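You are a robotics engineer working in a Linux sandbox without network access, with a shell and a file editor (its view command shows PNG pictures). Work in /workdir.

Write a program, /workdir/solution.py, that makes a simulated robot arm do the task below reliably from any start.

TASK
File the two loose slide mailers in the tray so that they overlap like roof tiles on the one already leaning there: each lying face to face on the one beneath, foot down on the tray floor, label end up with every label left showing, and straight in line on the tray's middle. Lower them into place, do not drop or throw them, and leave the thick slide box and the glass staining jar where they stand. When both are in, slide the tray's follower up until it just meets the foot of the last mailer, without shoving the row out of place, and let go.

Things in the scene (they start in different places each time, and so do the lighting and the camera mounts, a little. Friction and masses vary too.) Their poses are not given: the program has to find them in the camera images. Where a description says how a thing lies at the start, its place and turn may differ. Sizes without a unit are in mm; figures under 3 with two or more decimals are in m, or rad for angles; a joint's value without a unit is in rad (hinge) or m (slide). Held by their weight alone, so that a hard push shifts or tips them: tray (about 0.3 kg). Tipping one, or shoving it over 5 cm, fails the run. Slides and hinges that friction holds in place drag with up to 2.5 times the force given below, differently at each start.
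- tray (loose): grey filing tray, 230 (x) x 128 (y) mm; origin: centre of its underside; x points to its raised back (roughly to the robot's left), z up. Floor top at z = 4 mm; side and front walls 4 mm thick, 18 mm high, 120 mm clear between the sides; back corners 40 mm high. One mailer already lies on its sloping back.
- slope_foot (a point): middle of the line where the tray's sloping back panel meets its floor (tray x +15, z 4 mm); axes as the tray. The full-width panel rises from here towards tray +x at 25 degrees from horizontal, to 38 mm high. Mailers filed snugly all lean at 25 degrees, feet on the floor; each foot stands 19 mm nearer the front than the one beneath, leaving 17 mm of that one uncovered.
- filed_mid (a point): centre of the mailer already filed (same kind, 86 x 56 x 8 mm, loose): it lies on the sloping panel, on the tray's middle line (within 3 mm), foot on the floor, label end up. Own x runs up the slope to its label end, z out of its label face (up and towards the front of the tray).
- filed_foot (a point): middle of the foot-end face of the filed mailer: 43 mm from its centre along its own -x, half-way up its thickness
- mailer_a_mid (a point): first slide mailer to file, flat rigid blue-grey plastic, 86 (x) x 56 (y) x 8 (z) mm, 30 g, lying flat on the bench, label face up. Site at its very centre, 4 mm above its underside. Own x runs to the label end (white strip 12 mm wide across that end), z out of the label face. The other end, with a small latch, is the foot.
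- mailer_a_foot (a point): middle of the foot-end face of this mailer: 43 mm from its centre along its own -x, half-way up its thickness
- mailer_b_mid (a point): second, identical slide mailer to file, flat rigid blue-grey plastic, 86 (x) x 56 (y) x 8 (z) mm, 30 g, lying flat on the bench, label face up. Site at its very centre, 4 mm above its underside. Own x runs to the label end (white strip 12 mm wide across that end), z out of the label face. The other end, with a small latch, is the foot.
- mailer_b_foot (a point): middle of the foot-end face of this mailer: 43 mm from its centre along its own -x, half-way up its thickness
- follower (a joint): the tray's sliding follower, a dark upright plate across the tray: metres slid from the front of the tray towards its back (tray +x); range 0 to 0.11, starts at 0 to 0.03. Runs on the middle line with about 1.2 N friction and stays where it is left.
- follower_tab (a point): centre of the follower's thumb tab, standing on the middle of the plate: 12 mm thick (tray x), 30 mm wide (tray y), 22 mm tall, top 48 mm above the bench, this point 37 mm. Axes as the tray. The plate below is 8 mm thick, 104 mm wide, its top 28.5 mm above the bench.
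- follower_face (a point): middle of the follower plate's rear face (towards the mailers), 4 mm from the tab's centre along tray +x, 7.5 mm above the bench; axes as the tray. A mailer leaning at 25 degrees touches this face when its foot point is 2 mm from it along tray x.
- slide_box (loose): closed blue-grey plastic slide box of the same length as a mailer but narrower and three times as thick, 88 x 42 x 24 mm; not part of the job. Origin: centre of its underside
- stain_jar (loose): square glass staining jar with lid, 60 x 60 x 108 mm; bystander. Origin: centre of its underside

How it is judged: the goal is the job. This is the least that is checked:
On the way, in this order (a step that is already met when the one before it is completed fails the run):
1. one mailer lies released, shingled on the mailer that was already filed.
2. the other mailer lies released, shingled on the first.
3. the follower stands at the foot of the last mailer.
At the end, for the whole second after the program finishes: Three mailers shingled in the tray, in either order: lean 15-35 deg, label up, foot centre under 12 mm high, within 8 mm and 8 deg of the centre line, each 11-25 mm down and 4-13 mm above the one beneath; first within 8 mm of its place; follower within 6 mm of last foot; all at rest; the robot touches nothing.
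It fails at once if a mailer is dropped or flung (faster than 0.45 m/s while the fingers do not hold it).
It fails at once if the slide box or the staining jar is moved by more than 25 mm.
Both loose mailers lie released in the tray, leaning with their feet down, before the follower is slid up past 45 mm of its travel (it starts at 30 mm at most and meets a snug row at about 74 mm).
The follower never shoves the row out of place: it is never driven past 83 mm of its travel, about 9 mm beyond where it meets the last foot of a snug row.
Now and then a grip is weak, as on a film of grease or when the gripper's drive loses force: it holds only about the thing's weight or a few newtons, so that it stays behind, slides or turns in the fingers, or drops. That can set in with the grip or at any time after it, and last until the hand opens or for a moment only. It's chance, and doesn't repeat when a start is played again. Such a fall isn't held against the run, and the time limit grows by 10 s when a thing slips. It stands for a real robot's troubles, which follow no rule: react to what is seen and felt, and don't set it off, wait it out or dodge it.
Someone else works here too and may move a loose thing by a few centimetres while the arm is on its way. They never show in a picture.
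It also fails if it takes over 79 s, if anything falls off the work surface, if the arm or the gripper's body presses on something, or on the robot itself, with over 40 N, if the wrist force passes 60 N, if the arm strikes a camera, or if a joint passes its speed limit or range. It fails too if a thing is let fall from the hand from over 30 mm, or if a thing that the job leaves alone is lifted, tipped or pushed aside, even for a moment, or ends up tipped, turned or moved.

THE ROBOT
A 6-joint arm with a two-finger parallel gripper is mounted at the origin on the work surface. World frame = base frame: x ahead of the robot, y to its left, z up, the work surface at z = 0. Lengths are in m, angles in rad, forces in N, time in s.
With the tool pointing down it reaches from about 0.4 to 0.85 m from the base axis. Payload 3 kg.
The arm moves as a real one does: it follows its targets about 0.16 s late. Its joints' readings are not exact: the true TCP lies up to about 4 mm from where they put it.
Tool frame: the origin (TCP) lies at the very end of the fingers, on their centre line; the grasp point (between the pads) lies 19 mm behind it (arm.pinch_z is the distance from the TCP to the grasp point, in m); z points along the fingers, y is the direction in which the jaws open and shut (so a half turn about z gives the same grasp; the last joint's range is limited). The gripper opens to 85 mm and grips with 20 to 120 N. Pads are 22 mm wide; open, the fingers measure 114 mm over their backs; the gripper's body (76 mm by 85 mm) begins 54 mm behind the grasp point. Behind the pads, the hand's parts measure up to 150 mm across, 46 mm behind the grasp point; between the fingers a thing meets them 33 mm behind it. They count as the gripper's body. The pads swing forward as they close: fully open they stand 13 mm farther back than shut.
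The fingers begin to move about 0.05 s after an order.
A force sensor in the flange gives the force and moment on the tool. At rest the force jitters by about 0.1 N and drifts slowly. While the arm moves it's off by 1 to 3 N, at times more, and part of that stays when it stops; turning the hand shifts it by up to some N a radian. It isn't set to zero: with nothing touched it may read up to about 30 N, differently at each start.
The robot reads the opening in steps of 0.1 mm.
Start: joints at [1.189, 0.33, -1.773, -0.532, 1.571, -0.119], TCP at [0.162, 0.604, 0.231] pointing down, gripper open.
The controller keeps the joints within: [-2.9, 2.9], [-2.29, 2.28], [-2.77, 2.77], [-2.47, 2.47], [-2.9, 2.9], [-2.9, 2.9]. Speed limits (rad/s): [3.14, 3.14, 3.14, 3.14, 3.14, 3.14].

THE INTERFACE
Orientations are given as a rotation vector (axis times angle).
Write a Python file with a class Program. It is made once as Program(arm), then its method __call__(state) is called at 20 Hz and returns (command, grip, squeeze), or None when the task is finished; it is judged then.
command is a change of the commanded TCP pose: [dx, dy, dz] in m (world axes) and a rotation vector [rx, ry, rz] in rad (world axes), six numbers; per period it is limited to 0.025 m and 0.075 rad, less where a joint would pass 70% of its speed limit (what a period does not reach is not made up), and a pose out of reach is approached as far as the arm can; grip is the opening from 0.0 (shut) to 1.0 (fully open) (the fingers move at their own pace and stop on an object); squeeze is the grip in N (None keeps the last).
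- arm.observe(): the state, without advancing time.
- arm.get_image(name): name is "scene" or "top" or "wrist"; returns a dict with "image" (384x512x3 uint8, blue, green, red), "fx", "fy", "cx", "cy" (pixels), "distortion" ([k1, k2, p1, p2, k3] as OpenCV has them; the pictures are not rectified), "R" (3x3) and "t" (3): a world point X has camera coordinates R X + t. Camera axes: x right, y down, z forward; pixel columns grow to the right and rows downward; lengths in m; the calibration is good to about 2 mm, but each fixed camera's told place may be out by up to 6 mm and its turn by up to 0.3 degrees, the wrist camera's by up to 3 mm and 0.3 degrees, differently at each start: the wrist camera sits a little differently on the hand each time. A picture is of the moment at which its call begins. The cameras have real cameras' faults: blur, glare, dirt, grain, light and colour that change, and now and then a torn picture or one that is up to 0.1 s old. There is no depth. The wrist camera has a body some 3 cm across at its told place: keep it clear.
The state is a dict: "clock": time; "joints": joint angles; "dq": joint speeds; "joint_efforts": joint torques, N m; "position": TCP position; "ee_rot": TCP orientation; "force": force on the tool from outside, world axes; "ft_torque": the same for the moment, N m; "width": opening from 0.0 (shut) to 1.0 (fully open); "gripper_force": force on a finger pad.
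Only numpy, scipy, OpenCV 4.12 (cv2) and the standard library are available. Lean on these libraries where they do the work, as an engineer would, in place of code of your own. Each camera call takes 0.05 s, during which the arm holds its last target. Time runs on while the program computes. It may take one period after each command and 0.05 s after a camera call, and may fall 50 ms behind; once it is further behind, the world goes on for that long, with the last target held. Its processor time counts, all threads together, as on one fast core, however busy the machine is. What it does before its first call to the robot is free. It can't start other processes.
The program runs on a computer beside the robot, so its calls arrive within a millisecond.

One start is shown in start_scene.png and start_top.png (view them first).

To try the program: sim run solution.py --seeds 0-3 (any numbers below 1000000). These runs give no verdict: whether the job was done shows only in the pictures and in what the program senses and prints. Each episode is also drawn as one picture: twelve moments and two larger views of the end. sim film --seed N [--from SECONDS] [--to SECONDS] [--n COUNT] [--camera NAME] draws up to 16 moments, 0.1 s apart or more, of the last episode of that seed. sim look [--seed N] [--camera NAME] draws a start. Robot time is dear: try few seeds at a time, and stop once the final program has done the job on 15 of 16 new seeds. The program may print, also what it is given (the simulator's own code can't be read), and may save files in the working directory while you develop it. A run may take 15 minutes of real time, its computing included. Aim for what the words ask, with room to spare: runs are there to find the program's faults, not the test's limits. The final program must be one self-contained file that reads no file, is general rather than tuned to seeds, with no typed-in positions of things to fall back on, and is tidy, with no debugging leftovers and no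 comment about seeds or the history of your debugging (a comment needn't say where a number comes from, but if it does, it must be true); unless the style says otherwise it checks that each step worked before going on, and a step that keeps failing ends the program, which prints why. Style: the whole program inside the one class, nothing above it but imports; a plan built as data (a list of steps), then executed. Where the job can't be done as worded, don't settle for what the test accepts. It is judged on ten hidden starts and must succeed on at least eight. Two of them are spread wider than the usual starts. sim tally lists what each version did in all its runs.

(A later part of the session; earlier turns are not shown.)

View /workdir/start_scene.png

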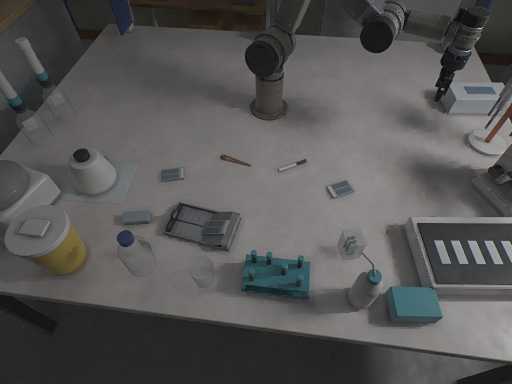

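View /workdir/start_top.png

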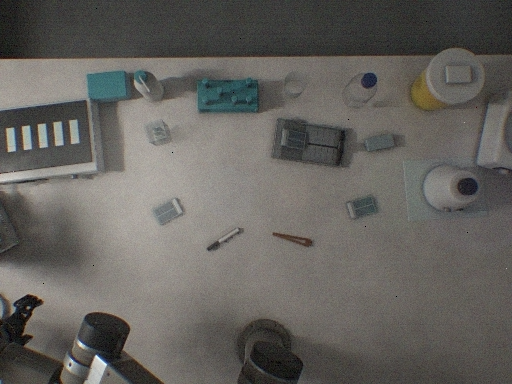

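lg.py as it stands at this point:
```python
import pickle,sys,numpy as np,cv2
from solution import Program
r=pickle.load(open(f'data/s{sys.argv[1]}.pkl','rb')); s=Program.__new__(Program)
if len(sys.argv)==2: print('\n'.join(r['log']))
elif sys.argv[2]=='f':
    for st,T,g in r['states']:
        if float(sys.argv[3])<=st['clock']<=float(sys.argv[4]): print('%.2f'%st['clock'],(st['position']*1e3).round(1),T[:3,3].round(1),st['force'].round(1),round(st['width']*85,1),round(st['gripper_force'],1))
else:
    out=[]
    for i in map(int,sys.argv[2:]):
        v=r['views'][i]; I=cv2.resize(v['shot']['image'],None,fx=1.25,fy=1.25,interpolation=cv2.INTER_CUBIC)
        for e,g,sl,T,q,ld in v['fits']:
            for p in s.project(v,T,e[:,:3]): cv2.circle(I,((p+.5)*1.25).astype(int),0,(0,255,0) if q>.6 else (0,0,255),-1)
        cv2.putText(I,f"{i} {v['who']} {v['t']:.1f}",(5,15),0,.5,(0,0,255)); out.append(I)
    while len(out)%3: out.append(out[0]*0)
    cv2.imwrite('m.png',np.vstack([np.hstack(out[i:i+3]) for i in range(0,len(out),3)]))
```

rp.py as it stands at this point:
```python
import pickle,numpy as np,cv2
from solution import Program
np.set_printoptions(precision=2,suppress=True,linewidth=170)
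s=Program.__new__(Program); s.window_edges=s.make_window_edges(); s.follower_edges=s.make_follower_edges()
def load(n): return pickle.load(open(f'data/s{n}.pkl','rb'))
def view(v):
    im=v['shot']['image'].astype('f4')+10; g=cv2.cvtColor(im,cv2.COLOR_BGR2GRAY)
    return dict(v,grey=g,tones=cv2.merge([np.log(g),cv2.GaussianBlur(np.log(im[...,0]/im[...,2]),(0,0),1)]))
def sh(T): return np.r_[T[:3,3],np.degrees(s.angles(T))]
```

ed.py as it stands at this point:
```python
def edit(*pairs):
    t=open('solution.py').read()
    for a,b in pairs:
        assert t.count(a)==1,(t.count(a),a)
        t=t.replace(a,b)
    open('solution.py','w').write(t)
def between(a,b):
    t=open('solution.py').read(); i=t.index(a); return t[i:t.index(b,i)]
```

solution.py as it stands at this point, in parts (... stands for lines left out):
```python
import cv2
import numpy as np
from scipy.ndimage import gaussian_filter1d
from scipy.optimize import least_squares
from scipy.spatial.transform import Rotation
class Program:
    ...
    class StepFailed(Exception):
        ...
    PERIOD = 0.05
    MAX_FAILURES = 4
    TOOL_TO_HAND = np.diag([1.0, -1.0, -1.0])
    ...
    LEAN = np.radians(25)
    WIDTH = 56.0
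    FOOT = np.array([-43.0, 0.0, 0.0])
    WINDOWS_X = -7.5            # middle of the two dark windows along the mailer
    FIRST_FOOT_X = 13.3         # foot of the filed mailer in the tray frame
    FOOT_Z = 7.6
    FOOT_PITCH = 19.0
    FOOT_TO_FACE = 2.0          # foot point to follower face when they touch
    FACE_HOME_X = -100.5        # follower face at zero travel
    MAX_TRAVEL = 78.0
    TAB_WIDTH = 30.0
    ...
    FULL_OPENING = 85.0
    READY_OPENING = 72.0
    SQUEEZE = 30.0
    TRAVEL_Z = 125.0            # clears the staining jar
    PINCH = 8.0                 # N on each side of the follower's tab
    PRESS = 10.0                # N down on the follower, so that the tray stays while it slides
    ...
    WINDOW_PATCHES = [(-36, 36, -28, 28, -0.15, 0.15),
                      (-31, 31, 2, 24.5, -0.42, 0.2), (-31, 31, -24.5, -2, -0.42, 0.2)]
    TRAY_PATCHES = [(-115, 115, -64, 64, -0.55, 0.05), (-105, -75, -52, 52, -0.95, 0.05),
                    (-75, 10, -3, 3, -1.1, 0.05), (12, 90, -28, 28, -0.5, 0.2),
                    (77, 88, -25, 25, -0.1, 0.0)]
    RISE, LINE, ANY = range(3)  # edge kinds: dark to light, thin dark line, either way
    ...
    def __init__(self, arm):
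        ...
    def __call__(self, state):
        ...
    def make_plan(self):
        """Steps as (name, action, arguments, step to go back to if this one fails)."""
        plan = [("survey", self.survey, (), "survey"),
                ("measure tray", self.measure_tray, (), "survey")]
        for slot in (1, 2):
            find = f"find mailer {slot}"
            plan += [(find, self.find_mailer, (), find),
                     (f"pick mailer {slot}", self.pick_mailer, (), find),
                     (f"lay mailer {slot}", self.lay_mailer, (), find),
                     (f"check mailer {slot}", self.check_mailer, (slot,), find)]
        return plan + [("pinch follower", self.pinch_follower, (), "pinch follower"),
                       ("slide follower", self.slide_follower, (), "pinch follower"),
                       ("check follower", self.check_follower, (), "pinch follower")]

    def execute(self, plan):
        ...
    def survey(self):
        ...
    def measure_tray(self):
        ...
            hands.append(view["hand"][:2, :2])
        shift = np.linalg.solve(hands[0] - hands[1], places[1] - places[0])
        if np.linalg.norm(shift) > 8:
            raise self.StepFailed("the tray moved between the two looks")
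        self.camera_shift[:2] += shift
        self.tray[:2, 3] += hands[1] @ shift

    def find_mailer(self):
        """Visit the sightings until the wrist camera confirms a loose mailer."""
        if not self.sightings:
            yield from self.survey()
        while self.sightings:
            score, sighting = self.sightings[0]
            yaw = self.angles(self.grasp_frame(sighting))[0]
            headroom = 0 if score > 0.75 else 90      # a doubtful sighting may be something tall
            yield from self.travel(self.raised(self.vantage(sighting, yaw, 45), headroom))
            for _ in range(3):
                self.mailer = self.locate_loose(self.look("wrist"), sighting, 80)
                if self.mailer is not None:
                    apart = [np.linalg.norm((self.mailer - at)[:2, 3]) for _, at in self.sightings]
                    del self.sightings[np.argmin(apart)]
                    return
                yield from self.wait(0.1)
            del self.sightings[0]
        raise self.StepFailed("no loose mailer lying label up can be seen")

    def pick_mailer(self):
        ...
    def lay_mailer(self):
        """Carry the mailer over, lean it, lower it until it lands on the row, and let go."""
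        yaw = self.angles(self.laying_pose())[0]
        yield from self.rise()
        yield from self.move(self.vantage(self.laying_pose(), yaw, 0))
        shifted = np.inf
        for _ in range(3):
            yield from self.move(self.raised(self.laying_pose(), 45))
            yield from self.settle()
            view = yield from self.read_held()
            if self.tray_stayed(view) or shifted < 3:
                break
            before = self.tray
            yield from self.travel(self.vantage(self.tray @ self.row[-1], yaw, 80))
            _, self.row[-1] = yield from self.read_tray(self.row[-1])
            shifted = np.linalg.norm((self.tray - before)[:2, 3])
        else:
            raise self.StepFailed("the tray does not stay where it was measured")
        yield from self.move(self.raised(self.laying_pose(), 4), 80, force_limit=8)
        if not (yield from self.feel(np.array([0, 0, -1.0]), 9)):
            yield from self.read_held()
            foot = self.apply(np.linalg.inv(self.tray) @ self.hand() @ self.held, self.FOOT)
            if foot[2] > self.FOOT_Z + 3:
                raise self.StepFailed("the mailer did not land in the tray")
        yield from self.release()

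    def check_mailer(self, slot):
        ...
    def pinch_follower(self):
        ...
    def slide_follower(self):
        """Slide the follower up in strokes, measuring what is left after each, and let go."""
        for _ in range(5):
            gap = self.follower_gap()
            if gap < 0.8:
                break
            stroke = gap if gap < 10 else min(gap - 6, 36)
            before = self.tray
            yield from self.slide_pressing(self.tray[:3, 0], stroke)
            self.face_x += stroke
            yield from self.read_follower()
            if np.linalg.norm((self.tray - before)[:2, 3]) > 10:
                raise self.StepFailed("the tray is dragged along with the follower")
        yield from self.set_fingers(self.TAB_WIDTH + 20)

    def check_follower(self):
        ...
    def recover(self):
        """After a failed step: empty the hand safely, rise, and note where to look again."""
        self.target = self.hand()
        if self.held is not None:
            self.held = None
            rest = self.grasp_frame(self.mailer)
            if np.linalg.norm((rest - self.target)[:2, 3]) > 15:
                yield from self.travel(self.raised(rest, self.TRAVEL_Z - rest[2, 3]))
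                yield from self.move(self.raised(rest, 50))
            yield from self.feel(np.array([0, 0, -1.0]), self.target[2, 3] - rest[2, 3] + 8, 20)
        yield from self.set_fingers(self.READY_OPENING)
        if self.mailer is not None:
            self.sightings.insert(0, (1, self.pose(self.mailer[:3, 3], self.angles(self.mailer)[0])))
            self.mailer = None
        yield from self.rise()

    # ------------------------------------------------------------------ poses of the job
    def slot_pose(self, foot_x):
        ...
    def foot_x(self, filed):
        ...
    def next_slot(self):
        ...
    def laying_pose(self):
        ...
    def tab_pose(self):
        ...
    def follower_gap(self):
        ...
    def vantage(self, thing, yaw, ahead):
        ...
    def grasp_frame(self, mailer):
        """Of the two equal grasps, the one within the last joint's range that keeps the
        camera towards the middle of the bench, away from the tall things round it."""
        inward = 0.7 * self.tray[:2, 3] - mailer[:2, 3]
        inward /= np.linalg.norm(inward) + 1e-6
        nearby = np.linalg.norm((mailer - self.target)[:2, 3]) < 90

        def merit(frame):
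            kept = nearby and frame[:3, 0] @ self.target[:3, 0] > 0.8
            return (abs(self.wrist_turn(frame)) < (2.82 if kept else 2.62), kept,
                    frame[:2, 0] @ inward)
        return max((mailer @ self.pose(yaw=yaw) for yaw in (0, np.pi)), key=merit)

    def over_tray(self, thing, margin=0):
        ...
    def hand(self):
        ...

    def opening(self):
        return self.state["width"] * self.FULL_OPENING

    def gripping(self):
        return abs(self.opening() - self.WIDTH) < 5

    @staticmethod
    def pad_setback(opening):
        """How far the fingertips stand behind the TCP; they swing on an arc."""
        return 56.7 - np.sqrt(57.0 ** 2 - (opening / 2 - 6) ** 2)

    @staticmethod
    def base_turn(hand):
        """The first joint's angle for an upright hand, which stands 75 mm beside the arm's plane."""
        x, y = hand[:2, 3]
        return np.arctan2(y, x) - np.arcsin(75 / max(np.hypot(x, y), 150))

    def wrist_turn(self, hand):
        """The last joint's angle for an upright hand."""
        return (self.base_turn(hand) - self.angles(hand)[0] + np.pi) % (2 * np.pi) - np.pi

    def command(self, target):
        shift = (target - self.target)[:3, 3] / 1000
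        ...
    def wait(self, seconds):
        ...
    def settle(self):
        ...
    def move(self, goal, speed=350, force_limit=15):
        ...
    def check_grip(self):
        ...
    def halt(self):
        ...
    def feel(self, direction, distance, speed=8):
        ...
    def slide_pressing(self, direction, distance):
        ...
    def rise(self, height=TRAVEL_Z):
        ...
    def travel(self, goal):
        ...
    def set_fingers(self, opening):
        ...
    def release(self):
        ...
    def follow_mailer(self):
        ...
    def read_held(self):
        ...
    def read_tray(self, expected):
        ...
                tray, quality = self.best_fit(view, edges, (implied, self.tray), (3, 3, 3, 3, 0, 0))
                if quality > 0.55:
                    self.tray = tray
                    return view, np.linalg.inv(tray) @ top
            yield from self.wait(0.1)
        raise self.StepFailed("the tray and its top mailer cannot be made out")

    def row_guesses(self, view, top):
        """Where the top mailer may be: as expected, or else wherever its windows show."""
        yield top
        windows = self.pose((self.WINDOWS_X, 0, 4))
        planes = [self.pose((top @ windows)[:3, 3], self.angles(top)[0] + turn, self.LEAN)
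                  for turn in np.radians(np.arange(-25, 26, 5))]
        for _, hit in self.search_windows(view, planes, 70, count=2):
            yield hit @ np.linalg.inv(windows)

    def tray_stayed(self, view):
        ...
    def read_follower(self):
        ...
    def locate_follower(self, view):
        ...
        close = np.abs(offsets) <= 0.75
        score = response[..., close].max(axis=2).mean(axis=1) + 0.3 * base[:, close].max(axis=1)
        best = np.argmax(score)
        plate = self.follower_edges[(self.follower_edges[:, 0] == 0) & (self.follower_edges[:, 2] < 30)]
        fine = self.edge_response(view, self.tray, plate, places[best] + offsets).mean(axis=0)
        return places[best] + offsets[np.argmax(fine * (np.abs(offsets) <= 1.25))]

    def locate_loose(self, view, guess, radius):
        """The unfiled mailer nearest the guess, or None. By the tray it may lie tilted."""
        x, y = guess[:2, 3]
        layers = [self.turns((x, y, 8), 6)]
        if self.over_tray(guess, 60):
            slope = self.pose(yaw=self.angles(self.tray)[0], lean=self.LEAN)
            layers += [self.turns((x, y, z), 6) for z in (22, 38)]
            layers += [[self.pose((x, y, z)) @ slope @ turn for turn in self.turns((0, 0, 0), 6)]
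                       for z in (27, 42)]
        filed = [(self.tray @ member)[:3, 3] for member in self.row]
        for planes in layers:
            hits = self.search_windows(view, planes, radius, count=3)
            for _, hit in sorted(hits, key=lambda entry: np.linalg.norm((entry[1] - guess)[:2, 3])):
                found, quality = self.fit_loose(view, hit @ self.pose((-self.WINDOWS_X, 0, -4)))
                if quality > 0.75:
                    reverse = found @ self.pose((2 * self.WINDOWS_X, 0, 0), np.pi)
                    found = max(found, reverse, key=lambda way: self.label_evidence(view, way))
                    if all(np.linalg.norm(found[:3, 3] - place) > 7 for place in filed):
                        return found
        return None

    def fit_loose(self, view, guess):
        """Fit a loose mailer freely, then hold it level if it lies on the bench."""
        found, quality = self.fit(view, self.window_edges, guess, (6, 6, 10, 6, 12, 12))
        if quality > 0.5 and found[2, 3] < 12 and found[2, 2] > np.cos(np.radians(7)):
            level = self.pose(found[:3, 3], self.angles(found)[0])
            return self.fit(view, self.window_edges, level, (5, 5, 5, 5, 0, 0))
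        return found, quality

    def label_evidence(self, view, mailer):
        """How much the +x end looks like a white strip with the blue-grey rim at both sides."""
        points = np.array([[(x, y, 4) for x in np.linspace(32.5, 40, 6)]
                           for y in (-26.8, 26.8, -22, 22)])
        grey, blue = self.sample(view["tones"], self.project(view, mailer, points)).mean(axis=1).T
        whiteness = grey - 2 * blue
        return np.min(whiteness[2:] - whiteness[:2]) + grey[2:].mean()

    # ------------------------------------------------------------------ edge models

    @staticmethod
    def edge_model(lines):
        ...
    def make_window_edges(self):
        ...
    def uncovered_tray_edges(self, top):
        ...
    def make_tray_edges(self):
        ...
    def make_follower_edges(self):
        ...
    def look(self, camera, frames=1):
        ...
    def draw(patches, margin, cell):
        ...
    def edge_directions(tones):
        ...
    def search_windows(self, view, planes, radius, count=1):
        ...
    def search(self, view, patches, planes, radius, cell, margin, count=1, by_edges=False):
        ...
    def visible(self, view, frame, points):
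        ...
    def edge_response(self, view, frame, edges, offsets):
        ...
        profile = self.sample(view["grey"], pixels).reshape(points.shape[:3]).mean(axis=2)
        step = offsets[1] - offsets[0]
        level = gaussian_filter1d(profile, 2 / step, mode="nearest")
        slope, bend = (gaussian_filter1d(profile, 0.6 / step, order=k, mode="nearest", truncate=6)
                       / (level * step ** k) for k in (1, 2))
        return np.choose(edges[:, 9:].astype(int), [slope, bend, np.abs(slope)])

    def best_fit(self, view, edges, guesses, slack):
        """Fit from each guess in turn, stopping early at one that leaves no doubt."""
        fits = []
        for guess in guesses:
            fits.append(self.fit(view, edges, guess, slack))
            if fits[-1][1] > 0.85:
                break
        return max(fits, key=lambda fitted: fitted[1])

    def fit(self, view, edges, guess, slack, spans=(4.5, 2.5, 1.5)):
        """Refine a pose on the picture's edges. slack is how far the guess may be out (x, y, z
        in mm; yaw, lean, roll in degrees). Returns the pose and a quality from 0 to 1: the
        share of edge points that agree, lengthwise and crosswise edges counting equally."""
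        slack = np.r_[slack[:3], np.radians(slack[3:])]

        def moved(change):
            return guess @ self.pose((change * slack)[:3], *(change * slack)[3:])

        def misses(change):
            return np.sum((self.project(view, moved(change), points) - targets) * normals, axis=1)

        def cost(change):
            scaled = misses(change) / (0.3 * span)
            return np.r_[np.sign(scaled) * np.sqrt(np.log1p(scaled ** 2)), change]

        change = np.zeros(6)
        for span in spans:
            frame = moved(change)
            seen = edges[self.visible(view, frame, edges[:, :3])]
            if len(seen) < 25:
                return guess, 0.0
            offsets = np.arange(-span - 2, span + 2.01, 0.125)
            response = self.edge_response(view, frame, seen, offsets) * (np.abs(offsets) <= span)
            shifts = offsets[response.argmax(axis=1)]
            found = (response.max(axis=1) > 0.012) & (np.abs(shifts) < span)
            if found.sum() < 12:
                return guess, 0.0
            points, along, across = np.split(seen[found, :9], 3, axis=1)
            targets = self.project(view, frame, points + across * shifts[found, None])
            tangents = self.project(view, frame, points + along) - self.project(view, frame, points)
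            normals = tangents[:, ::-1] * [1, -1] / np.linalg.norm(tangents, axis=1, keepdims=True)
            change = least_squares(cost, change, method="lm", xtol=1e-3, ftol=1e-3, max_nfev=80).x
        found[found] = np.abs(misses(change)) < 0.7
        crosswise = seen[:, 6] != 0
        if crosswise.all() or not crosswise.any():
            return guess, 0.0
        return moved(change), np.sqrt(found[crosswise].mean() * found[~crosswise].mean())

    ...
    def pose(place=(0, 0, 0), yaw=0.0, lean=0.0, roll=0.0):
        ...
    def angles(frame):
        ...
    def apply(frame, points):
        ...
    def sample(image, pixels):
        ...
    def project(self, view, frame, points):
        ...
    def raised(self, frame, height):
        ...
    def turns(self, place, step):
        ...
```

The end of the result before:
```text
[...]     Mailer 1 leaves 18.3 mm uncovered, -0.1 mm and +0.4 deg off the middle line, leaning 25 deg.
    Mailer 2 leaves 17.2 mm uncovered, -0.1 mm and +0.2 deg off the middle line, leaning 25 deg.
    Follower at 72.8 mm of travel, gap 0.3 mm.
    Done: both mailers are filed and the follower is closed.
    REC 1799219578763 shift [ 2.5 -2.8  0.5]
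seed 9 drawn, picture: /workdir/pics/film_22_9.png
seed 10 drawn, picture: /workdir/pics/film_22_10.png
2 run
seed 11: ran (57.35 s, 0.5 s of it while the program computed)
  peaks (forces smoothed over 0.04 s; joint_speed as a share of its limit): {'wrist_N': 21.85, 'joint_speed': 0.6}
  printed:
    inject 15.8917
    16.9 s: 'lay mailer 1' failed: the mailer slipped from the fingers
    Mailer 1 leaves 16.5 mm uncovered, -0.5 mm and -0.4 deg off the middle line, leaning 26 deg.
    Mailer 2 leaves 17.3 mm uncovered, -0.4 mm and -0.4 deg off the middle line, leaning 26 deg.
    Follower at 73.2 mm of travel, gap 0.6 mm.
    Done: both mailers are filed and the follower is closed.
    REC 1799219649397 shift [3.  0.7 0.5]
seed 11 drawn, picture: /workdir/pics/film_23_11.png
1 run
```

```bash
cd /workdir; python3 lg.py 8 | awk '$1<39' | cut -c1-110; for i in 9 10 11; do echo == $i; python3 lg.py $i | awk '$1>14 && $1<38' | cut -c1-110; done; python3 - <<'E'
from rp import *
o=[]
for n in (8,9,10,11):
    V=[(i,v) for i,v in enumerate(load(n)['views']) if 14.5<v['t']<38]; V=[a for k,a in enumerate(V) if k==0 or a[1]['t']-V[k-1][1]['t']>.5][:8 if n==8 else 4]
    for i,v in V:
        I=v['shot']['image'].copy(); cv2.putText(I,f"s{n} v{i} {v['who']} {v['t']:.1f}",(5,15),0,.5,(0,0,255)); o.append(I[:330])
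cv2.imwrite('m.png',np.vstack([np.hstack(o[i:i+4]) for i in range(0,len(o),4)]))
E
```

View /workdir/m.png

```text
0.00 STEP survey
0.35 STEP measure tray
3.73   v1 best_fit [548.0, 151.3, 20.6, 101.8, 25.0, -0.6] q0.65
3.73   v1 best_fit [545.4, 163.6, 26.0, 102.1, 26.1, -0.3] q1.00
3.73   v1 best_fit [555.4, 112.3, 1.0, 101.9, -0.0, 0.0] q1.00
5.73   v2 best_fit [544.6, 166.3, 26.7, 101.6, 25.9, -0.0] q1.00
5.73   v2 best_fit [554.6, 115.1, 1.5, 101.8, -0.0, 0.0] q1.00
5.73 STEP find mailer 1
7.93   v3 fit_loose [584.2, -383.0, 3.8, 168.2, 2.6, -2.4] q1.00
7.93   v3 fit_loose [584.2, -383.2, 3.8, 168.3, -0.0, 0.0] q1.00
7.93   label 5.15
7.93   label 5.49
7.93 STEP pick mailer 1
9.08   v4 fit_loose [598.7, -386.5, 2.7, -12.0, -1.6, 0.6] q1.00
9.08   v4 fit_loose [599.2, -386.5, 3.9, -11.9, -0.0, 0.0] q1.00
10.98   feel True went 6.5 [599.6, -386.3, -9.3, -11.9, 0.1, 0.0]
11.63   v5 fit_loose [598.9, -386.3, 3.4, -11.8, -0.5, 0.6] q1.00
11.63   v5 fit_loose [598.9, -386.3, 3.3, -11.7, -0.0, 0.0] q1.00
12.63   v6 best_fit [597.5, -386.7, 21.5, -12.0, -1.0, 0.0] q0.98
12.63   held [-1.7, -0.7, 5.8, -0.1, -1.1, 0.1] open 54.7 31.824243664741516
12.63 STEP lay mailer 1
16.23 STEP find mailer 1
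17.13   v7 fit_loose [523.8, 148.8, 19.5, 13.2, -8.3, 12.2] q0.52
17.13   v7 fit_loose [547.1, 166.8, 16.1, 99.9, -9.6, -6.3] q0.85
17.13   label 4.94
17.13   label 4.45
17.13 STEP pick mailer 1
20.24   v8 fit_loose [546.6, 168.3, 18.1, 100.6, 1.3, -4.0] q0.81
21.89 STEP find mailer 1
22.74   v9 fit_loose [545.7, 166.5, 13.0, 103.4, -16.2, 4.5] q0.83
22.74   label 5.05
22.74   label 4.40
22.74 STEP pick mailer 1
23.79   v10 fit_loose [543.8, 166.9, 14.3, 106.9, -11.8, 11.8] q0.62
23.79   v10 fit_loose [546.5, 166.3, 25.8, 101.6, 25.8, 0.2] q1.00
23.79   label 5.71
23.79   label 4.60
23.79   v10 fit_loose [586.6, 161.5, 3.9, 12.4, 3.0, 13.7] q0.56
23.79   v10 fit_loose [524.2, 150.2, 15.1, 12.8, 7.6, 8.6] q0.47
23.79   v10 fit_loose [546.6, 170.1, 31.2, 103.4, 14.0, -6.5] q0.77
23.79   label 5.36
23.79   label 4.74
23.79   v10 fit_loose [587.6, 163.3, 15.9, 12.5, 3.1, 13.1] q0.53
23.79   v10 fit_loose [593.5, 127.2, 18.1, 7.2, -13.3, 2.2] q0.31
23.79   v10 fit_loose [550.2, 162.7, 39.0, 103.7, 15.5, -14.1] q0.72
23.79   v10 fit_loose [506.4, 164.8, 29.3, 92.0, -9.5, -11.1] q0.24
23.79   v10 fit_loose [545.4, 103.8, 41.8, 16.6, 14.0, -7.1] q0.38
23.79   v10 fit_loose [546.6, 166.3, 26.0, 101.6, 26.0, 0.1] q1.00
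23.79   label 5.72
23.79   label 4.60
23.79   v10 fit_loose [578.8, 173.2, 28.4, 104.7, 26.5, -5.0] q0.65
23.79   v10 fit_loose [502.6, 175.7, 28.3, -168.5, -0.9, -25.5] q0.36
23.79   v10 fit_loose [546.8, 170.1, 32.5, 103.1, 16.2, -7.6] q0.74
23.79   v10 fit_loose [520.8, 126.5, 33.0, -166.4, -10.0, -20.8] q0.37
23.79   v10 fit_loose [577.6, 138.4, 32.5, -170.0, 12.9, -19.0] q0.31
24.38   v11 fit_loose [543.8, 166.8, 14.9, 106.9, -11.5, 12.4] q0.62
24.38   v11 fit_loose [546.6, 166.2, 25.9, 101.6, 25.7, -0.0] q1.00
24.38   label 5.70
24.38   label 4.61
24.38   v11 fit_loose [586.7, 161.2, 3.9, 12.5, 1.3, 17.0] q0.54
24.38   v11 fit_loose [524.3, 150.4, 15.6, 12.8, 8.1, 7.7] q0.47
24.38   v11 fit_loose [546.6, 170.1, 31.3, 103.4, 13.8, -6.9] q0.72
24.38   v11 fit_loose [587.6, 163.3, 15.6, 12.7, 2.3, 12.8] q0.53
24.38   v11 fit_loose [593.7, 126.1, 15.1, 6.2, -8.0, 3.9] q0.30
24.38   v11 fit_loose [550.2, 162.9, 39.2, 103.4, 17.2, -14.1] q0.70
24.38   v11 fit_loose [508.5, 163.0, 33.8, 96.6, -17.3, -12.5] q0.37
24.38   v11 fit_loose [545.5, 103.8, 41.6, 16.7, 13.6, -7.4] q0.39
24.38   v11 fit_loose [546.6, 166.2, 26.1, 101.6, 25.9, -0.2] q1.00
24.38   label 5.71
24.38   label 4.61
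24.38   v11 fit_loose [578.7, 173.1, 28.6, 104.8, 26.8, -4.3] q0.68
24.38   v11 fit_loose [496.1, 171.5, 21.6, -148.7, -1.8, -24.4] q0.27
24.38   v11 fit_loose [547.0, 170.1, 33.3, 103.0, 16.8, -8.1] q0.77
24.38   label 5.30
24.38   label 4.66
26.08   v12 fit_loose [545.4, 171.3, 28.4, 101.8, 25.0, -0.8] q0.68
26.08   v12 fit_loose [549.3, 152.6, 19.4, 101.7, 24.7, -1.5] q0.57
26.08   v12 fit_loose [572.0, 202.3, 9.0, 93.1, -15.6, -4.9] q0.44
26.08   v12 fit_loose [495.1, 208.5, 4.0, 108.0, -0.0, 0.0] q0.00
26.08   v12 fit_loose [544.3, 177.9, 20.1, 101.1, -1.4, -1.1] q0.58
26.08   v12 fit_loose [516.6, 186.0, 18.8, 11.7, 0.9, -6.3] q0.45
26.08   v12 fit_loose [591.7, 122.3, 22.7, 2.0, -11.9, -6.7] q0.22
26.08   v12 fit_loose [546.6, 165.8, 25.1, 101.8, 23.1, -1.3] q1.00
26.08   label 5.61
26.08   label 4.45
26.08   v12 fit_loose [513.8, 189.1, 29.2, 103.7, 4.0, 1.4] q0.52
26.08   v12 fit_loose [606.3, 201.1, 34.0, 12.0, -0.0, 0.0] q0.00
26.08   v12 fit_loose [546.6, 165.8, 25.1, 101.8, 23.3, -1.2] q1.00
26.08   label 5.61
26.08   label 4.45
26.08   v12 fit_loose [503.2, 176.5, 16.7, -168.1, 0.4, -19.0] q0.44
26.08   v12 fit_loose [510.4, 141.9, 15.2, -169.1, -2.3, -21.8] q0.37
26.08   v12 fit_loose [546.0, 162.8, 34.5, 103.8, 37.5, 7.7] q0.60
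26.08   v12 fit_loose [540.0, 116.7, 29.9, -163.3, 11.4, -19.6] q0.44
26.08   v12 fit_loose [577.2, 122.3, 30.0, -172.6, 9.9, -18.6] q0.19
26.65   v13 fit_loose [545.3, 171.5, 28.3, 101.9, 24.8, -0.5] q0.68
26.65   v13 fit_loose [549.3, 153.2, 19.5, 101.7, 24.3, -2.1] q0.49
26.65   v13 fit_loose [572.0, 191.9, 13.5, 95.0, -5.6, -0.8] q0.39
26.65   v13 fit_loose [494.1, 206.6, 4.0, 108.0, -0.0, 0.0] q0.00
26.65   v13 fit_loose [546.6, 165.8, 25.2, 101.8, 23.0, -1.1] q1.00
26.65   label 5.58
26.65   label 4.43
26.65   v13 fit_loose [516.9, 185.5, 18.3, 11.2, 1.0, -3.3] q0.42
26.65   v13 fit_loose [553.9, 121.1, 23.9, 8.9, 6.2, 5.8] q0.44
26.65   v13 fit_loose [513.9, 188.6, 30.0, 103.5, 5.4, 3.0] q0.46
26.65   v13 fit_loose [606.6, 199.7, 34.0, 12.0, -0.0, 0.0] q0.00
26.65   v13 fit_loose [575.1, 250.4, 34.0, 30.0, -0.0, 0.0] q0.00
26.65   v13 fit_loose [546.6, 165.8, 25.1, 101.8, 23.5, -1.0] q1.00
26.65   label 5.59
26.65   label 4.43
26.65   v13 fit_loose [503.9, 173.1, 20.4, -168.2, 0.6, -16.8] q0.46
26.65   v13 fit_loose [515.3, 138.2, 22.3, -158.4, 31.2, -18.9] q0.29
26.65   v13 fit_loose [546.0, 162.9, 34.3, 103.9, 37.5, 7.4] q0.59
26.65   v13 fit_loose [605.4, 185.2, 35.2, -84.8, -24.9, -2.8] q0.00
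26.65   v13 fit_loose [579.9, 253.2, 41.3, 128.0, 22.7, -10.7] q0.00
27.18   v14 fit_loose [545.4, 171.4, 28.3, 101.9, 25.0, -0.5] q0.68
27.18   v14 fit_loose [549.3, 153.2, 19.6, 101.7, 24.5, -2.1] q0.58
27.18   v14 fit_loose [572.0, 191.8, 13.6, 95.0, -5.5, -0.6] q0.39
27.18   v14 fit_loose [495.6, 207.0, 4.0, 108.0, -0.0, 0.0] q0.00
27.18   v14 fit_loose [546.6, 165.8, 25.2, 101.8, 23.3, -1.1] q1.00
27.18   label 5.77
27.18   label 4.66
27.18   v14 fit_loose [517.1, 185.0, 17.6, 11.0, 1.2, -0.0] q0.45
27.18   v14 fit_loose [553.9, 121.2, 23.6, 9.0, 5.8, 4.9] q0.46
27.18   v14 fit_loose [546.6, 165.8, 25.1, 101.8, 23.3, -1.2] q1.00
27.18   label 5.77
27.18   label 4.66
27.18   v14 fit_loose [513.9, 188.6, 29.5, 103.6, 4.7, 1.4] q0.46
27.18   v14 fit_loose [606.6, 199.7, 34.0, 12.0, -0.0, 0.0] q0.00
27.18   v14 fit_loose [546.6, 165.8, 25.1, 101.8, 23.4, -1.1] q1.00
27.18   label 5.77
27.18   label 4.66
27.18   v14 fit_loose [503.9, 173.4, 20.0, -168.2, 0.4, -17.0] q0.42
27.18   v14 fit_loose [510.0, 143.0, 12.6, -165.4, 6.4, -24.0] q0.35
27.18   v14 fit_loose [545.9, 163.0, 34.2, 104.0, 37.3, 7.5] q0.60
27.18   v14 fit_loose [546.9, 265.7, 38.4, -168.2, -0.0, -25.0] q0.00
27.18   v14 fit_loose [491.3, 268.5, 35.2, -84.8, -24.9, -2.8] q0.00
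28.51 STEP find mailer 1
29.61   v15 fit_loose [545.3, 166.6, 11.1, 103.9, -13.8, 6.1] q0.82
29.61   label 5.08
29.61   label 4.44
29.61 STEP pick mailer 1
30.66   v16 fit_loose [546.7, 166.1, 26.2, 101.5, 26.1, 0.4] q1.00
32.06   v17 fit_loose [546.6, 165.5, 25.5, 101.9, 24.0, 0.0] q1.00
33.11   v18 best_fit [546.6, 165.3, 44.7, 101.8, 23.8, -0.3] q1.00
33.11   held [1.1, -0.3, 6.9, -179.7, -2.4, -0.5] open 54.7 31.68897807598114
33.11 STEP lay mailer 1
35.46   v19 best_fit [549.1, 147.3, 72.7, 101.8, 25.0, -0.1] q1.00
35.46   held [1.1, -0.2, 7.0, -179.8, -2.3, -0.7] open 54.7 31.698465943336487
35.46   v19 tray_stayed [556.7, 114.0, -0.2, 101.8, -0.0, 0.0] q0.63
37.11   v20 best_fit [546.4, 165.3, 26.7, 101.6, 25.9, -0.0] q0.00
37.11   v20 best_fit [567.2, 102.2, 24.9, 73.6, 25.0, 2.3] q0.41
37.11   v20 best_fit [582.9, 174.2, 26.6, 100.7, 26.4, 1.3] q0.28
37.26   v21 best_fit [546.4, 165.3, 26.7, 101.6, 25.9, -0.0] q0.00
37.26   v21 best_fit [567.1, 103.4, 28.3, 73.7, 25.8, 2.9] q0.43
37.26   v21 best_fit [582.9, 174.4, 26.6, 100.4, 26.4, 1.4] q0.28
37.41   v22 best_fit [546.4, 165.3, 26.7, 101.6, 25.9, -0.0] q0.00
37.41   v22 best_fit [567.2, 102.2, 24.8, 73.5, 25.2, 2.4] q0.45
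37.41   v22 best_fit [582.7, 174.4, 26.6, 100.4, 26.7, 1.6] q0.25
37.56   v23 best_fit [546.4, 165.3, 26.7, 101.6, 25.9, -0.0] q0.00
37.56   v23 best_fit [565.9, 104.6, 30.3, 77.1, 26.5, 0.1] q0.53
37.56   v23 best_fit [582.6, 174.6, 27.4, 100.5, 26.3, 1.6] q0.28
== 9
17.20 STEP find mailer 1
18.05   v7 fit_loose [618.8, 60.5, 23.8, 90.0, 7.1, 4.7] q0.96
18.05   label 5.26
18.05   label 4.63
18.05 STEP pick mailer 1
19.00   v8 fit_loose [619.3, 60.3, 22.6, 90.9, 11.0, 1.2] q0.94
20.20   v9 fit_loose [619.3, 62.2, 23.6, 90.7, 18.8, 1.3] q0.92
21.30   v10 best_fit [619.7, 62.3, 43.5, 90.8, 18.8, 1.2] q0.92
21.30   held [1.1, -0.3, 9.3, -0.1, 7.7, -0.0] open 54.8 32.24799335002899
21.30 STEP lay mailer 1
23.50   v11 best_fit [624.0, 80.5, 71.8, 101.7, 25.0, -0.0] q0.93
23.50   held [1.0, -0.3, 9.1, -0.0, 7.7, -0.0] open 54.8 32.2391277551651
23.50   v11 tray_stayed [631.9, 45.7, 0.8, 101.5, -0.0, 0.0] q0.98
24.85   feel True went 2.7 [624.8, 81.5, 18.9, 101.7, 17.4, -0.0]
25.45 STEP check mailer 1
27.15   v12 best_fit [624.6, 80.6, 27.7, 101.5, 24.7, 0.1] q0.68
27.15   v12 best_fit [625.9, 74.3, 24.6, 101.4, 24.1, -0.3] q1.00
27.15   v12 best_fit [632.6, 37.5, 0.3, 101.5, -0.0, 0.0] q0.45
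27.15   v12 best_fit [630.7, 46.0, 0.4, 101.6, -0.0, 0.0] q0.99
27.50 STEP find mailer 1
28.20   v13 fit_loose [625.5, 78.2, 25.6, 100.7, 12.4, 2.4] q0.96
28.20   label 5.24
28.20   label 4.92
28.20 STEP pick mailer 1
29.25   v14 fit_loose [626.1, 78.3, 25.5, 101.0, 15.6, 0.9] q0.92
30.40   v15 fit_loose [625.6, 80.1, 26.7, 101.4, 23.4, 0.3] q0.68
30.40   v15 fit_loose [625.7, 80.0, 26.6, 101.4, 23.2, 0.3] q0.68
30.40   v15 fit_loose [617.7, 100.4, 14.3, 11.2, 2.2, 6.0] q0.33
30.40   v15 fit_loose [563.7, 102.4, 13.3, 106.7, 11.3, -10.1] q0.27
30.40   v15 fit_loose [626.9, 74.1, 23.9, 101.4, 23.2, -0.1] q1.00
30.40   label 5.55
30.40   label 4.28
31.57   v16 best_fit [626.6, 74.0, 44.0, 101.4, 23.2, -0.1] q0.95
31.57   held [-3.9, -0.4, 9.0, 0.5, 7.6, -1.1] open 54.8 31.71027660369873
31.57 STEP lay mailer 1
33.77   v17 best_fit [622.9, 79.4, 70.4, 101.6, 25.4, 0.1] q0.95
33.77   held [-3.8, -0.4, 9.0, 0.5, 8.1, -1.0] open 54.8 31.72764480113983
33.77   v17 tray_stayed [632.1, 46.0, 0.7, 101.6, -0.0, 0.0] q0.96
35.27   feel True went 4.7 [623.0, 83.5, 18.3, 101.1, 16.8, 1.2]
35.88 STEP check mailer 1
37.42   v18 best_fit [623.9, 77.4, 25.4, 101.7, 25.5, 0.3] q1.00
37.42   v18 best_fit [630.8, 45.8, 0.7, 101.6, -0.0, 0.0] q0.98
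37.42 STEP find mailer 2
== 10
15.54 STEP find mailer 1
16.24   v7 fit_loose [673.6, 65.9, 14.1, 79.6, -13.4, 5.3] q0.88
16.24   label 5.40
16.24   label 4.84
16.24 STEP pick mailer 1
17.19   v8 fit_loose [673.2, 65.8, 21.9, 78.1, 21.6, 0.9] q1.00
18.54   v9 fit_loose [673.2, 65.8, 21.9, 78.3, 20.3, -0.5] q1.00
21.34 STEP find mailer 1
22.49   v10 fit_loose [670.0, 66.1, 12.9, 78.8, -10.3, 4.3] q0.88
22.49   label 5.41
22.49   label 4.90
22.49 STEP pick mailer 1
23.74   v11 fit_loose [669.6, 65.9, 21.5, 77.5, 21.0, 1.1] q1.00
25.54   v12 fit_loose [669.6, 65.8, 21.6, 77.7, 20.1, -0.5] q1.00
27.14   v13 best_fit [667.8, 67.5, 41.9, 78.3, 20.0, -0.6] q1.00
27.14   held [1.8, -0.8, 8.5, -179.6, -1.0, -1.5] open 54.8 31.801276803016663
27.14 STEP lay mailer 1
29.84   v14 best_fit [678.4, 75.8, 69.0, 76.3, 24.9, 0.1] q1.00
29.84   held [1.8, -0.8, 8.4, -179.6, -1.1, -1.5] open 54.8 31.803724765777588
29.84   v14 tray_stayed [670.7, 45.5, -0.9, 76.5, -0.0, 0.0] q0.99
31.19   feel True went 2.9 [680.1, 82.7, 19.2, -104.0, -26.2, -1.7]
31.79 STEP check mailer 1
33.49   v15 best_fit [678.5, 77.6, 23.6, 77.0, 25.3, 0.0] q1.00
33.49   v15 best_fit [670.8, 45.7, -0.0, 76.6, -0.0, 0.0] q1.00
33.49 STEP find mailer 2
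35.89   v16 fit_loose [458.0, 294.8, 3.4, 22.6, -1.6, -1.1] q1.00
35.89   v16 fit_loose [458.1, 294.9, 4.0, 22.6, -0.0, 0.0] q1.00
35.89   label 5.13
35.89   label 5.61
35.89 STEP pick mailer 2
37.14   v17 fit_loose [444.5, 288.5, 3.3, -157.3, 0.1, 0.6] q1.00
37.14   v17 fit_loose [444.5, 288.6, 3.4, -157.3, -0.0, 0.0] q1.00
== 11
18.14 STEP find mailer 1
19.29   v7 fit_loose [494.8, -20.8, 9.9, 82.4, -15.3, 0.1] q0.84
19.29   label 5.15
19.29   label 4.32
19.29 STEP pick mailer 1
20.44   v8 fit_loose [493.2, -19.5, 13.9, 84.9, -7.9, 7.9] q0.71
20.44   v8 fit_loose [494.3, -21.4, 23.5, 82.1, 24.0, 1.1] q1.00
20.44   label 5.78
20.44   label 4.40
21.79   v9 fit_loose [494.2, -21.1, 23.4, 82.8, 22.9, 0.6] q1.00
22.99   v10 best_fit [494.9, -21.5, 43.7, 82.6, 22.8, 0.6] q1.00
22.99   held [-0.1, -0.3, 7.5, -179.6, -1.2, -0.2] open 54.7 31.86927080154419
22.99 STEP lay mailer 1
25.34   v11 best_fit [487.3, -9.3, 71.0, 71.4, 24.8, -0.3] q1.00
25.34   held [-0.1, -0.2, 7.3, -179.7, -1.3, -0.5] open 54.7 31.867754459381104
25.34   v11 tray_stayed [476.6, -41.8, -1.0, 71.5, -0.0, 0.0] q1.00
26.64   feel True went 1.8 [488.5, -6.4, 20.3, -108.8, -26.3, -0.6]
27.24 STEP check mailer 1
28.94   v12 best_fit [487.2, -10.3, 27.0, 71.1, 26.2, 1.0] q1.00
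28.94   v12 best_fit [476.2, -41.6, -0.2, 71.5, -0.0, 0.0] q1.00
28.94 STEP find mailer 2
32.24   v13 fit_loose [551.9, -386.6, 2.5, 86.6, 2.3, -1.9] q1.00
32.24   v13 fit_loose [551.9, -386.6, 2.0, 86.4, -0.0, 0.0] q1.00
32.24   label 5.17
32.24   label 5.51
32.24 STEP pick mailer 2
33.34   v14 fit_loose [551.1, -401.2, 2.9, -93.4, -0.4, 1.0] q1.00
33.34   v14 fit_loose [551.1, -401.2, 2.9, -93.5, -0.0, 0.0] q1.00
35.04   feel True went 5.5 [551.1, -401.5, -9.4, 86.4, -0.1, -0.0]
35.74   v15 fit_loose [551.0, -401.0, 2.7, -93.4, -0.6, 0.8] q1.00
35.74   v15 fit_loose [550.9, -401.1, 2.6, -93.5, -0.0, 0.0] q1.00
36.74   v16 best_fit [551.3, -400.3, 21.5, -93.5, -0.6, -0.1] q1.00
36.74   held [0.8, -0.1, 6.6, -180.0, -0.6, -0.1] open 54.7 31.968430280685425
36.74 STEP lay mailer 2
```

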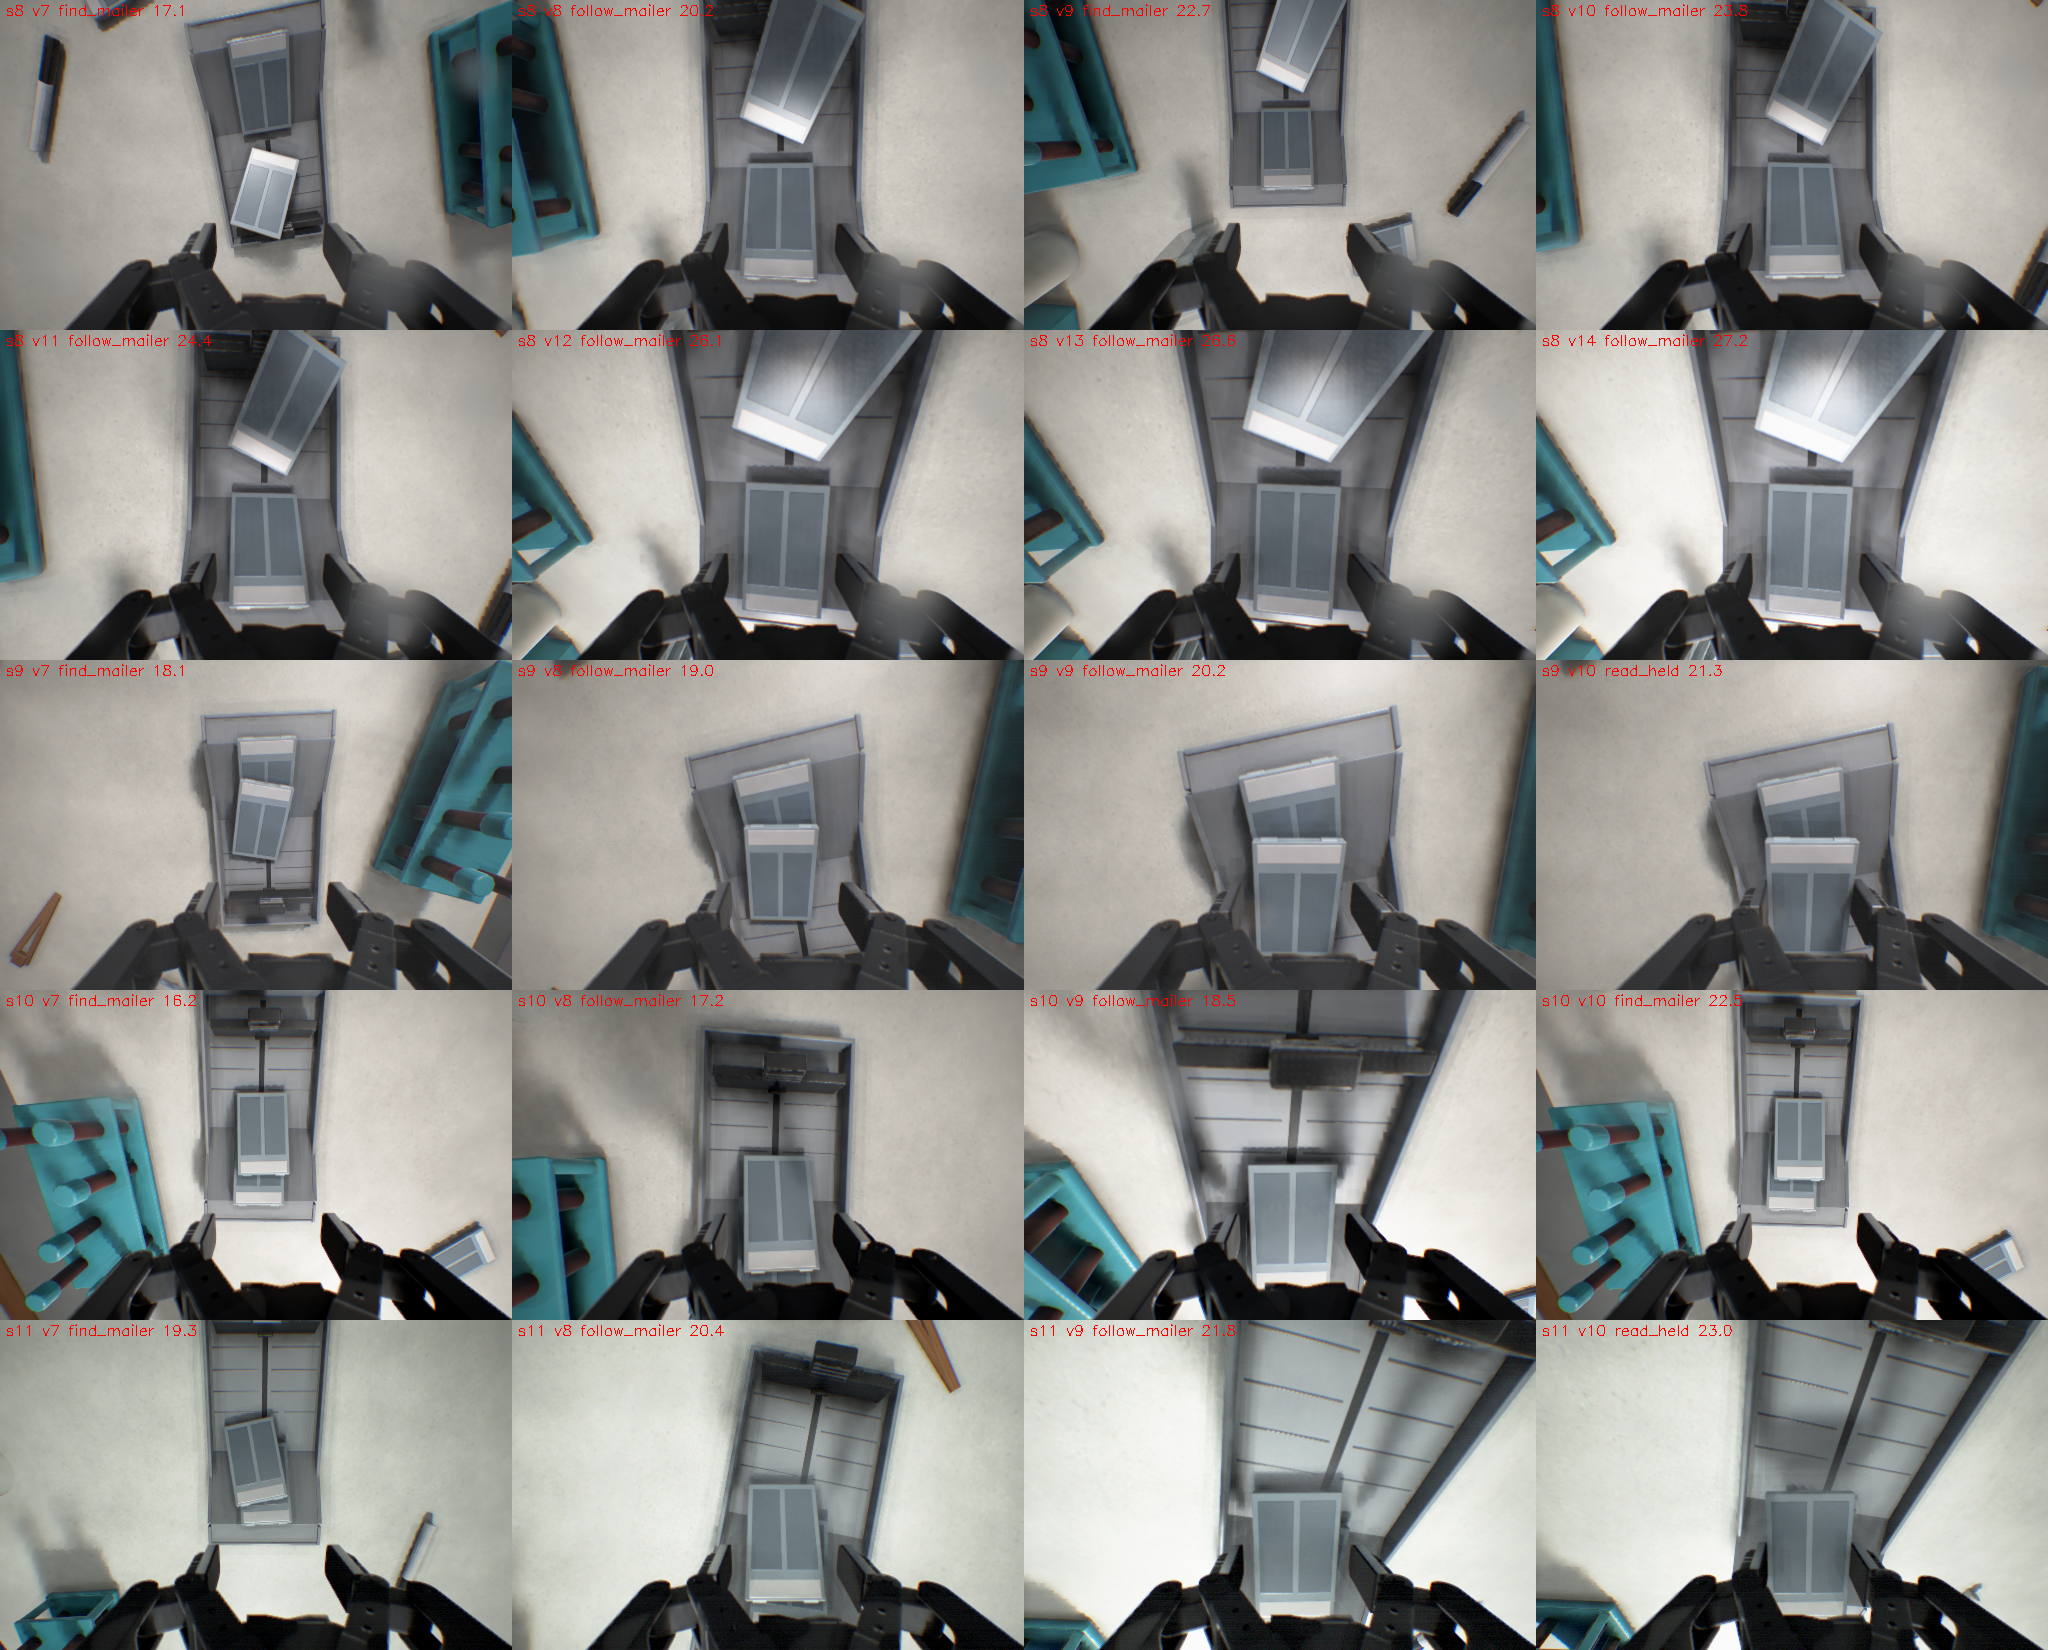

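```bash
cd /workdir; python3 - <<'E'
from ed import *
edit((between('    def locate_loose(','    def label_evidence'),'''    def locate_loose(self, view, guess, radius):
        """The unfiled mailer nearest the guess, or None. By the tray it may lie tilted."""
        layers = [(8, 0)]
        if self.over_tray(guess, 70):
            layers += [(28, 0), (25, self.LEAN), (40, self.LEAN), (30, -self.LEAN)]
        planes = [self.pose((*guess[:2, 3], z), self.angles(self.tray)[0], lean) @ turn
                  for z, lean in layers for turn in self.turns((0, 0, 0), 6)]
        candidates = []
        for score, hit in self.search_windows(view, planes, radius, count=3):
            if score < 0.4:
                continue
            found, quality = self.fit_loose(view, hit @ self.pose((-self.WINDOWS_X, 0, -4)))
            if quality > 0.75:
                reverse = found @ self.pose((2 * self.WINDOWS_X, 0, 0), np.pi)
                found = max(found, reverse, key=lambda way: self.label_evidence(view, way))
                off_row = min(np.linalg.norm((found - self.tray @ filed)[:3, 3]) for filed in self.row)
                if off_row > 6:
                    candidates.append((off_row < 15, self.apart(found, guess), found))
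        return min(candidates, key=lambda entry: entry[:2])[2] if candidates else None

    def fit_loose(self, view, guess):
        """Fit a loose mailer, holding it level if it lies flat. A tilted one looks much like
        its mirror image, so by the tray several tilts are tried."""
        slack = (6, 6, 10, 6, 12, 12)
        found, quality = self.fit(view, self.window_edges, guess, slack)
        if quality > 0.5 and self.over_tray(found, 45):
            tilts = np.radians([(0, 0), (-20, 0), (20, 0), (-40, 0), (40, 0), (0, -25), (0, 25)])
            starts = [found @ self.pose((slide, 0, 0), 0, *tilt)
                      for slide in (0, -4, 4) for tilt in tilts]
            found, quality = self.best_fit(view, self.window_edges, starts, slack, enough=1)
        if quality > 0.5 and found[2, 3] < 12 and found[2, 2] > np.cos(np.radians(7)):
            level = self.pose(found[:3, 3], self.angles(found)[0])
            return self.fit(view, self.window_edges, level, (5, 5, 5, 5, 0, 0))
        return found, quality

'''),
("def best_fit(self, view, edges, guesses, slack):","def best_fit(self, view, edges, guesses, slack, enough=0.85):"),
("fits[-1][1] > 0.85","fits[-1][1] > enough"),
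("stopping early at one that leaves no doubt","stopping early at a quality that is enough"),
('''        found[found] = np.abs(misses(change)) < 0.7
''','''        agreement = np.zeros(len(seen))
        agreement[found] = 1 / (1 + (misses(change) / 0.75) ** 4)
'''),
("np.sqrt(found[crosswise].mean() * found[~crosswise].mean())","np.sqrt(agreement[crosswise].mean() * agreement[~crosswise].mean())"),
('''        nearby = np.linalg.norm((mailer - self.target)[:2, 3]) < 90
''','''        nearby = self.apart(mailer, self.target) < 100
        if self.over_tray(mailer):
            inward = self.target[:2, 0]
'''),
("2.82 if kept else 2.62","2.84 if kept else 2.7"),
('''        yield from self.rise()
        yield from self.move(self.vantage(self.laying_pose(), yaw, 0))
        shifted = np.inf
''','''        if self.over_tray(self.mailer, 70):       # it fell here, and may have knocked the row
            shifted = yield from self.review_row(yaw)
        else:
            shifted = np.inf
            yield from self.rise()
            yield from self.move(self.vantage(self.laying_pose(), yaw, 0))
'''),
(between('            before = self.tray\n            yield from self.travel','        else:\n            raise self.StepFailed("the tray does'),'''            shifted = yield from self.review_row(yaw)
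'''),
('''    def row_guesses(''','''    def review_row(self, yaw):
        """Look at the row past the held mailer; returns how far the tray has moved."""
        before = self.tray
        yield from self.travel(self.vantage(self.tray @ self.row[-1], yaw, 80))
        _, self.row[-1] = yield from self.read_tray(self.row[-1])
        return self.apart(self.tray, before)

    def row_guesses('''),
('''    @staticmethod
    def sample(''','''    @staticmethod
    def apart(first, second):
        """Horizontal distance between two frames."""
        return np.linalg.norm((first - second)[:2, 3])

    @staticmethod
    def sample('''),
("                    apart = [np.linalg.norm((self.mailer - at)[:2, 3]) for","                    distances = [self.apart(self.mailer, at) for"),
("np.argmin(apart)","np.argmin(distances)"),
)
import re
t=open('solution.py').read()
t=re.sub(r'np\.linalg\.norm\(\(([\w.]+) - ([\w.]+)\)\[:2, 3\]\)',lambda m: m.group(0) if m.group(1)=='first' else f'self.apart({m.group(1)}, {m.group(2)})',t)
open('solution.py','w').write(t)
E
python3 - <<'E'
from rp import *
import time
for n,I in ((8,(7,9)),(9,(7,8,13,14)),(10,(7,10)),(11,(7,8))):
    r=load(n)
    for i in I:
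        v=view(r['views'][i]); s.tray=v['tray']; s.row=v['row']; t=time.process_time(); m=s.locate_loose(v,v['hand']@s.pose((45 if v['who']=='find_mailer' else 0,0,0)),80); print(n,i,None if m is None else sh(m),round(time.process_time()-t,2))
# replay all accepted fits under the new quality
for n in range(2,12):
    q=[]
    for v in load(n)['views']:
        for e,g,sl,T,q0,ld in v['fits']:
            if q0>.85: q.append((s.fit(dict(view(v),loaded=ld),e,g,sl,**(dict(spans=(3,1.5)) if sl[0]==1.5 else {}))[1],q0,sl[0]))
    print(n,*np.array(sorted(q)[:4]))
E
```

```text
8 7 [555.87  65.39  31.98  75.16 -24.13 -11.25] 1.04
8 9 None 0.71
9 7 [619.08  56.36  22.15  90.69  19.84   1.42] 1.03
9 8 [619.38  56.31  21.92  90.76  19.75   0.89] 0.74
9 13 [626.36  74.43  24.59 101.38  23.74  -0.16] 1.29
9 14 [626.88  74.44  24.17 101.49  24.21  -0.19] 0.68
10 7 [674.17  65.42  22.13  78.32  21.43  -0.42] 1.03
10 10 [670.49  65.37  22.6   77.5   22.27   0.05] 1.03
11 7 [494.67 -21.27  23.91  82.44  25.01   0.34] 1.35
11 8 [494.29 -21.38  23.54  82.11  24.09   0.94] 0.68
2 [0.89 0.89 3.  ] [0.91 0.91 4.  ] [0.91 0.92 4.  ] [0.92 0.92 4.  ]
3 [0.92 0.97 3.  ] [0.95 0.96 3.  ] [0.96 1.   3.  ] [0.97 0.97 4.  ]
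4 [0.91 0.91 4.  ] [0.92 0.91 4.  ] [0.93 0.93 3.  ] [0.93 0.93 3.  ]
5 [0.92 0.91 4.  ] [0.93 0.94 3.  ] [0.93 0.93 3.  ] [0.93 0.93 3.  ]
6 [0.86 0.86 3.  ] [0.9  0.92 1.5 ] [0.9  0.92 3.  ] [0.92 0.92 4.  ]
7 [0.91 0.91 4.  ] [0.92 0.94 4.  ] [0.93 0.92 4.  ] [0.93 0.93 3.  ]
8 [0.85 0.86 6.  ] [0.85 0.86 6.  ] [0.96 0.98 4.  ] [0.98 1.   3.  ]
9 [0.86 0.87 3.  ] [0.87 0.88 3.  ] [0.9  0.91 3.  ] [0.91 0.92 4.  ]
10 [0.87 0.88 6.  ] [0.88 0.88 6.  ] [0.91 0.91 3.  ] [0.95 0.95 1.5 ]
11 [0.97 0.97 4.  ] [0.97 0.98 3.  ] [0.97 0.98 3.  ] [0.98 1.   3.  ]
```

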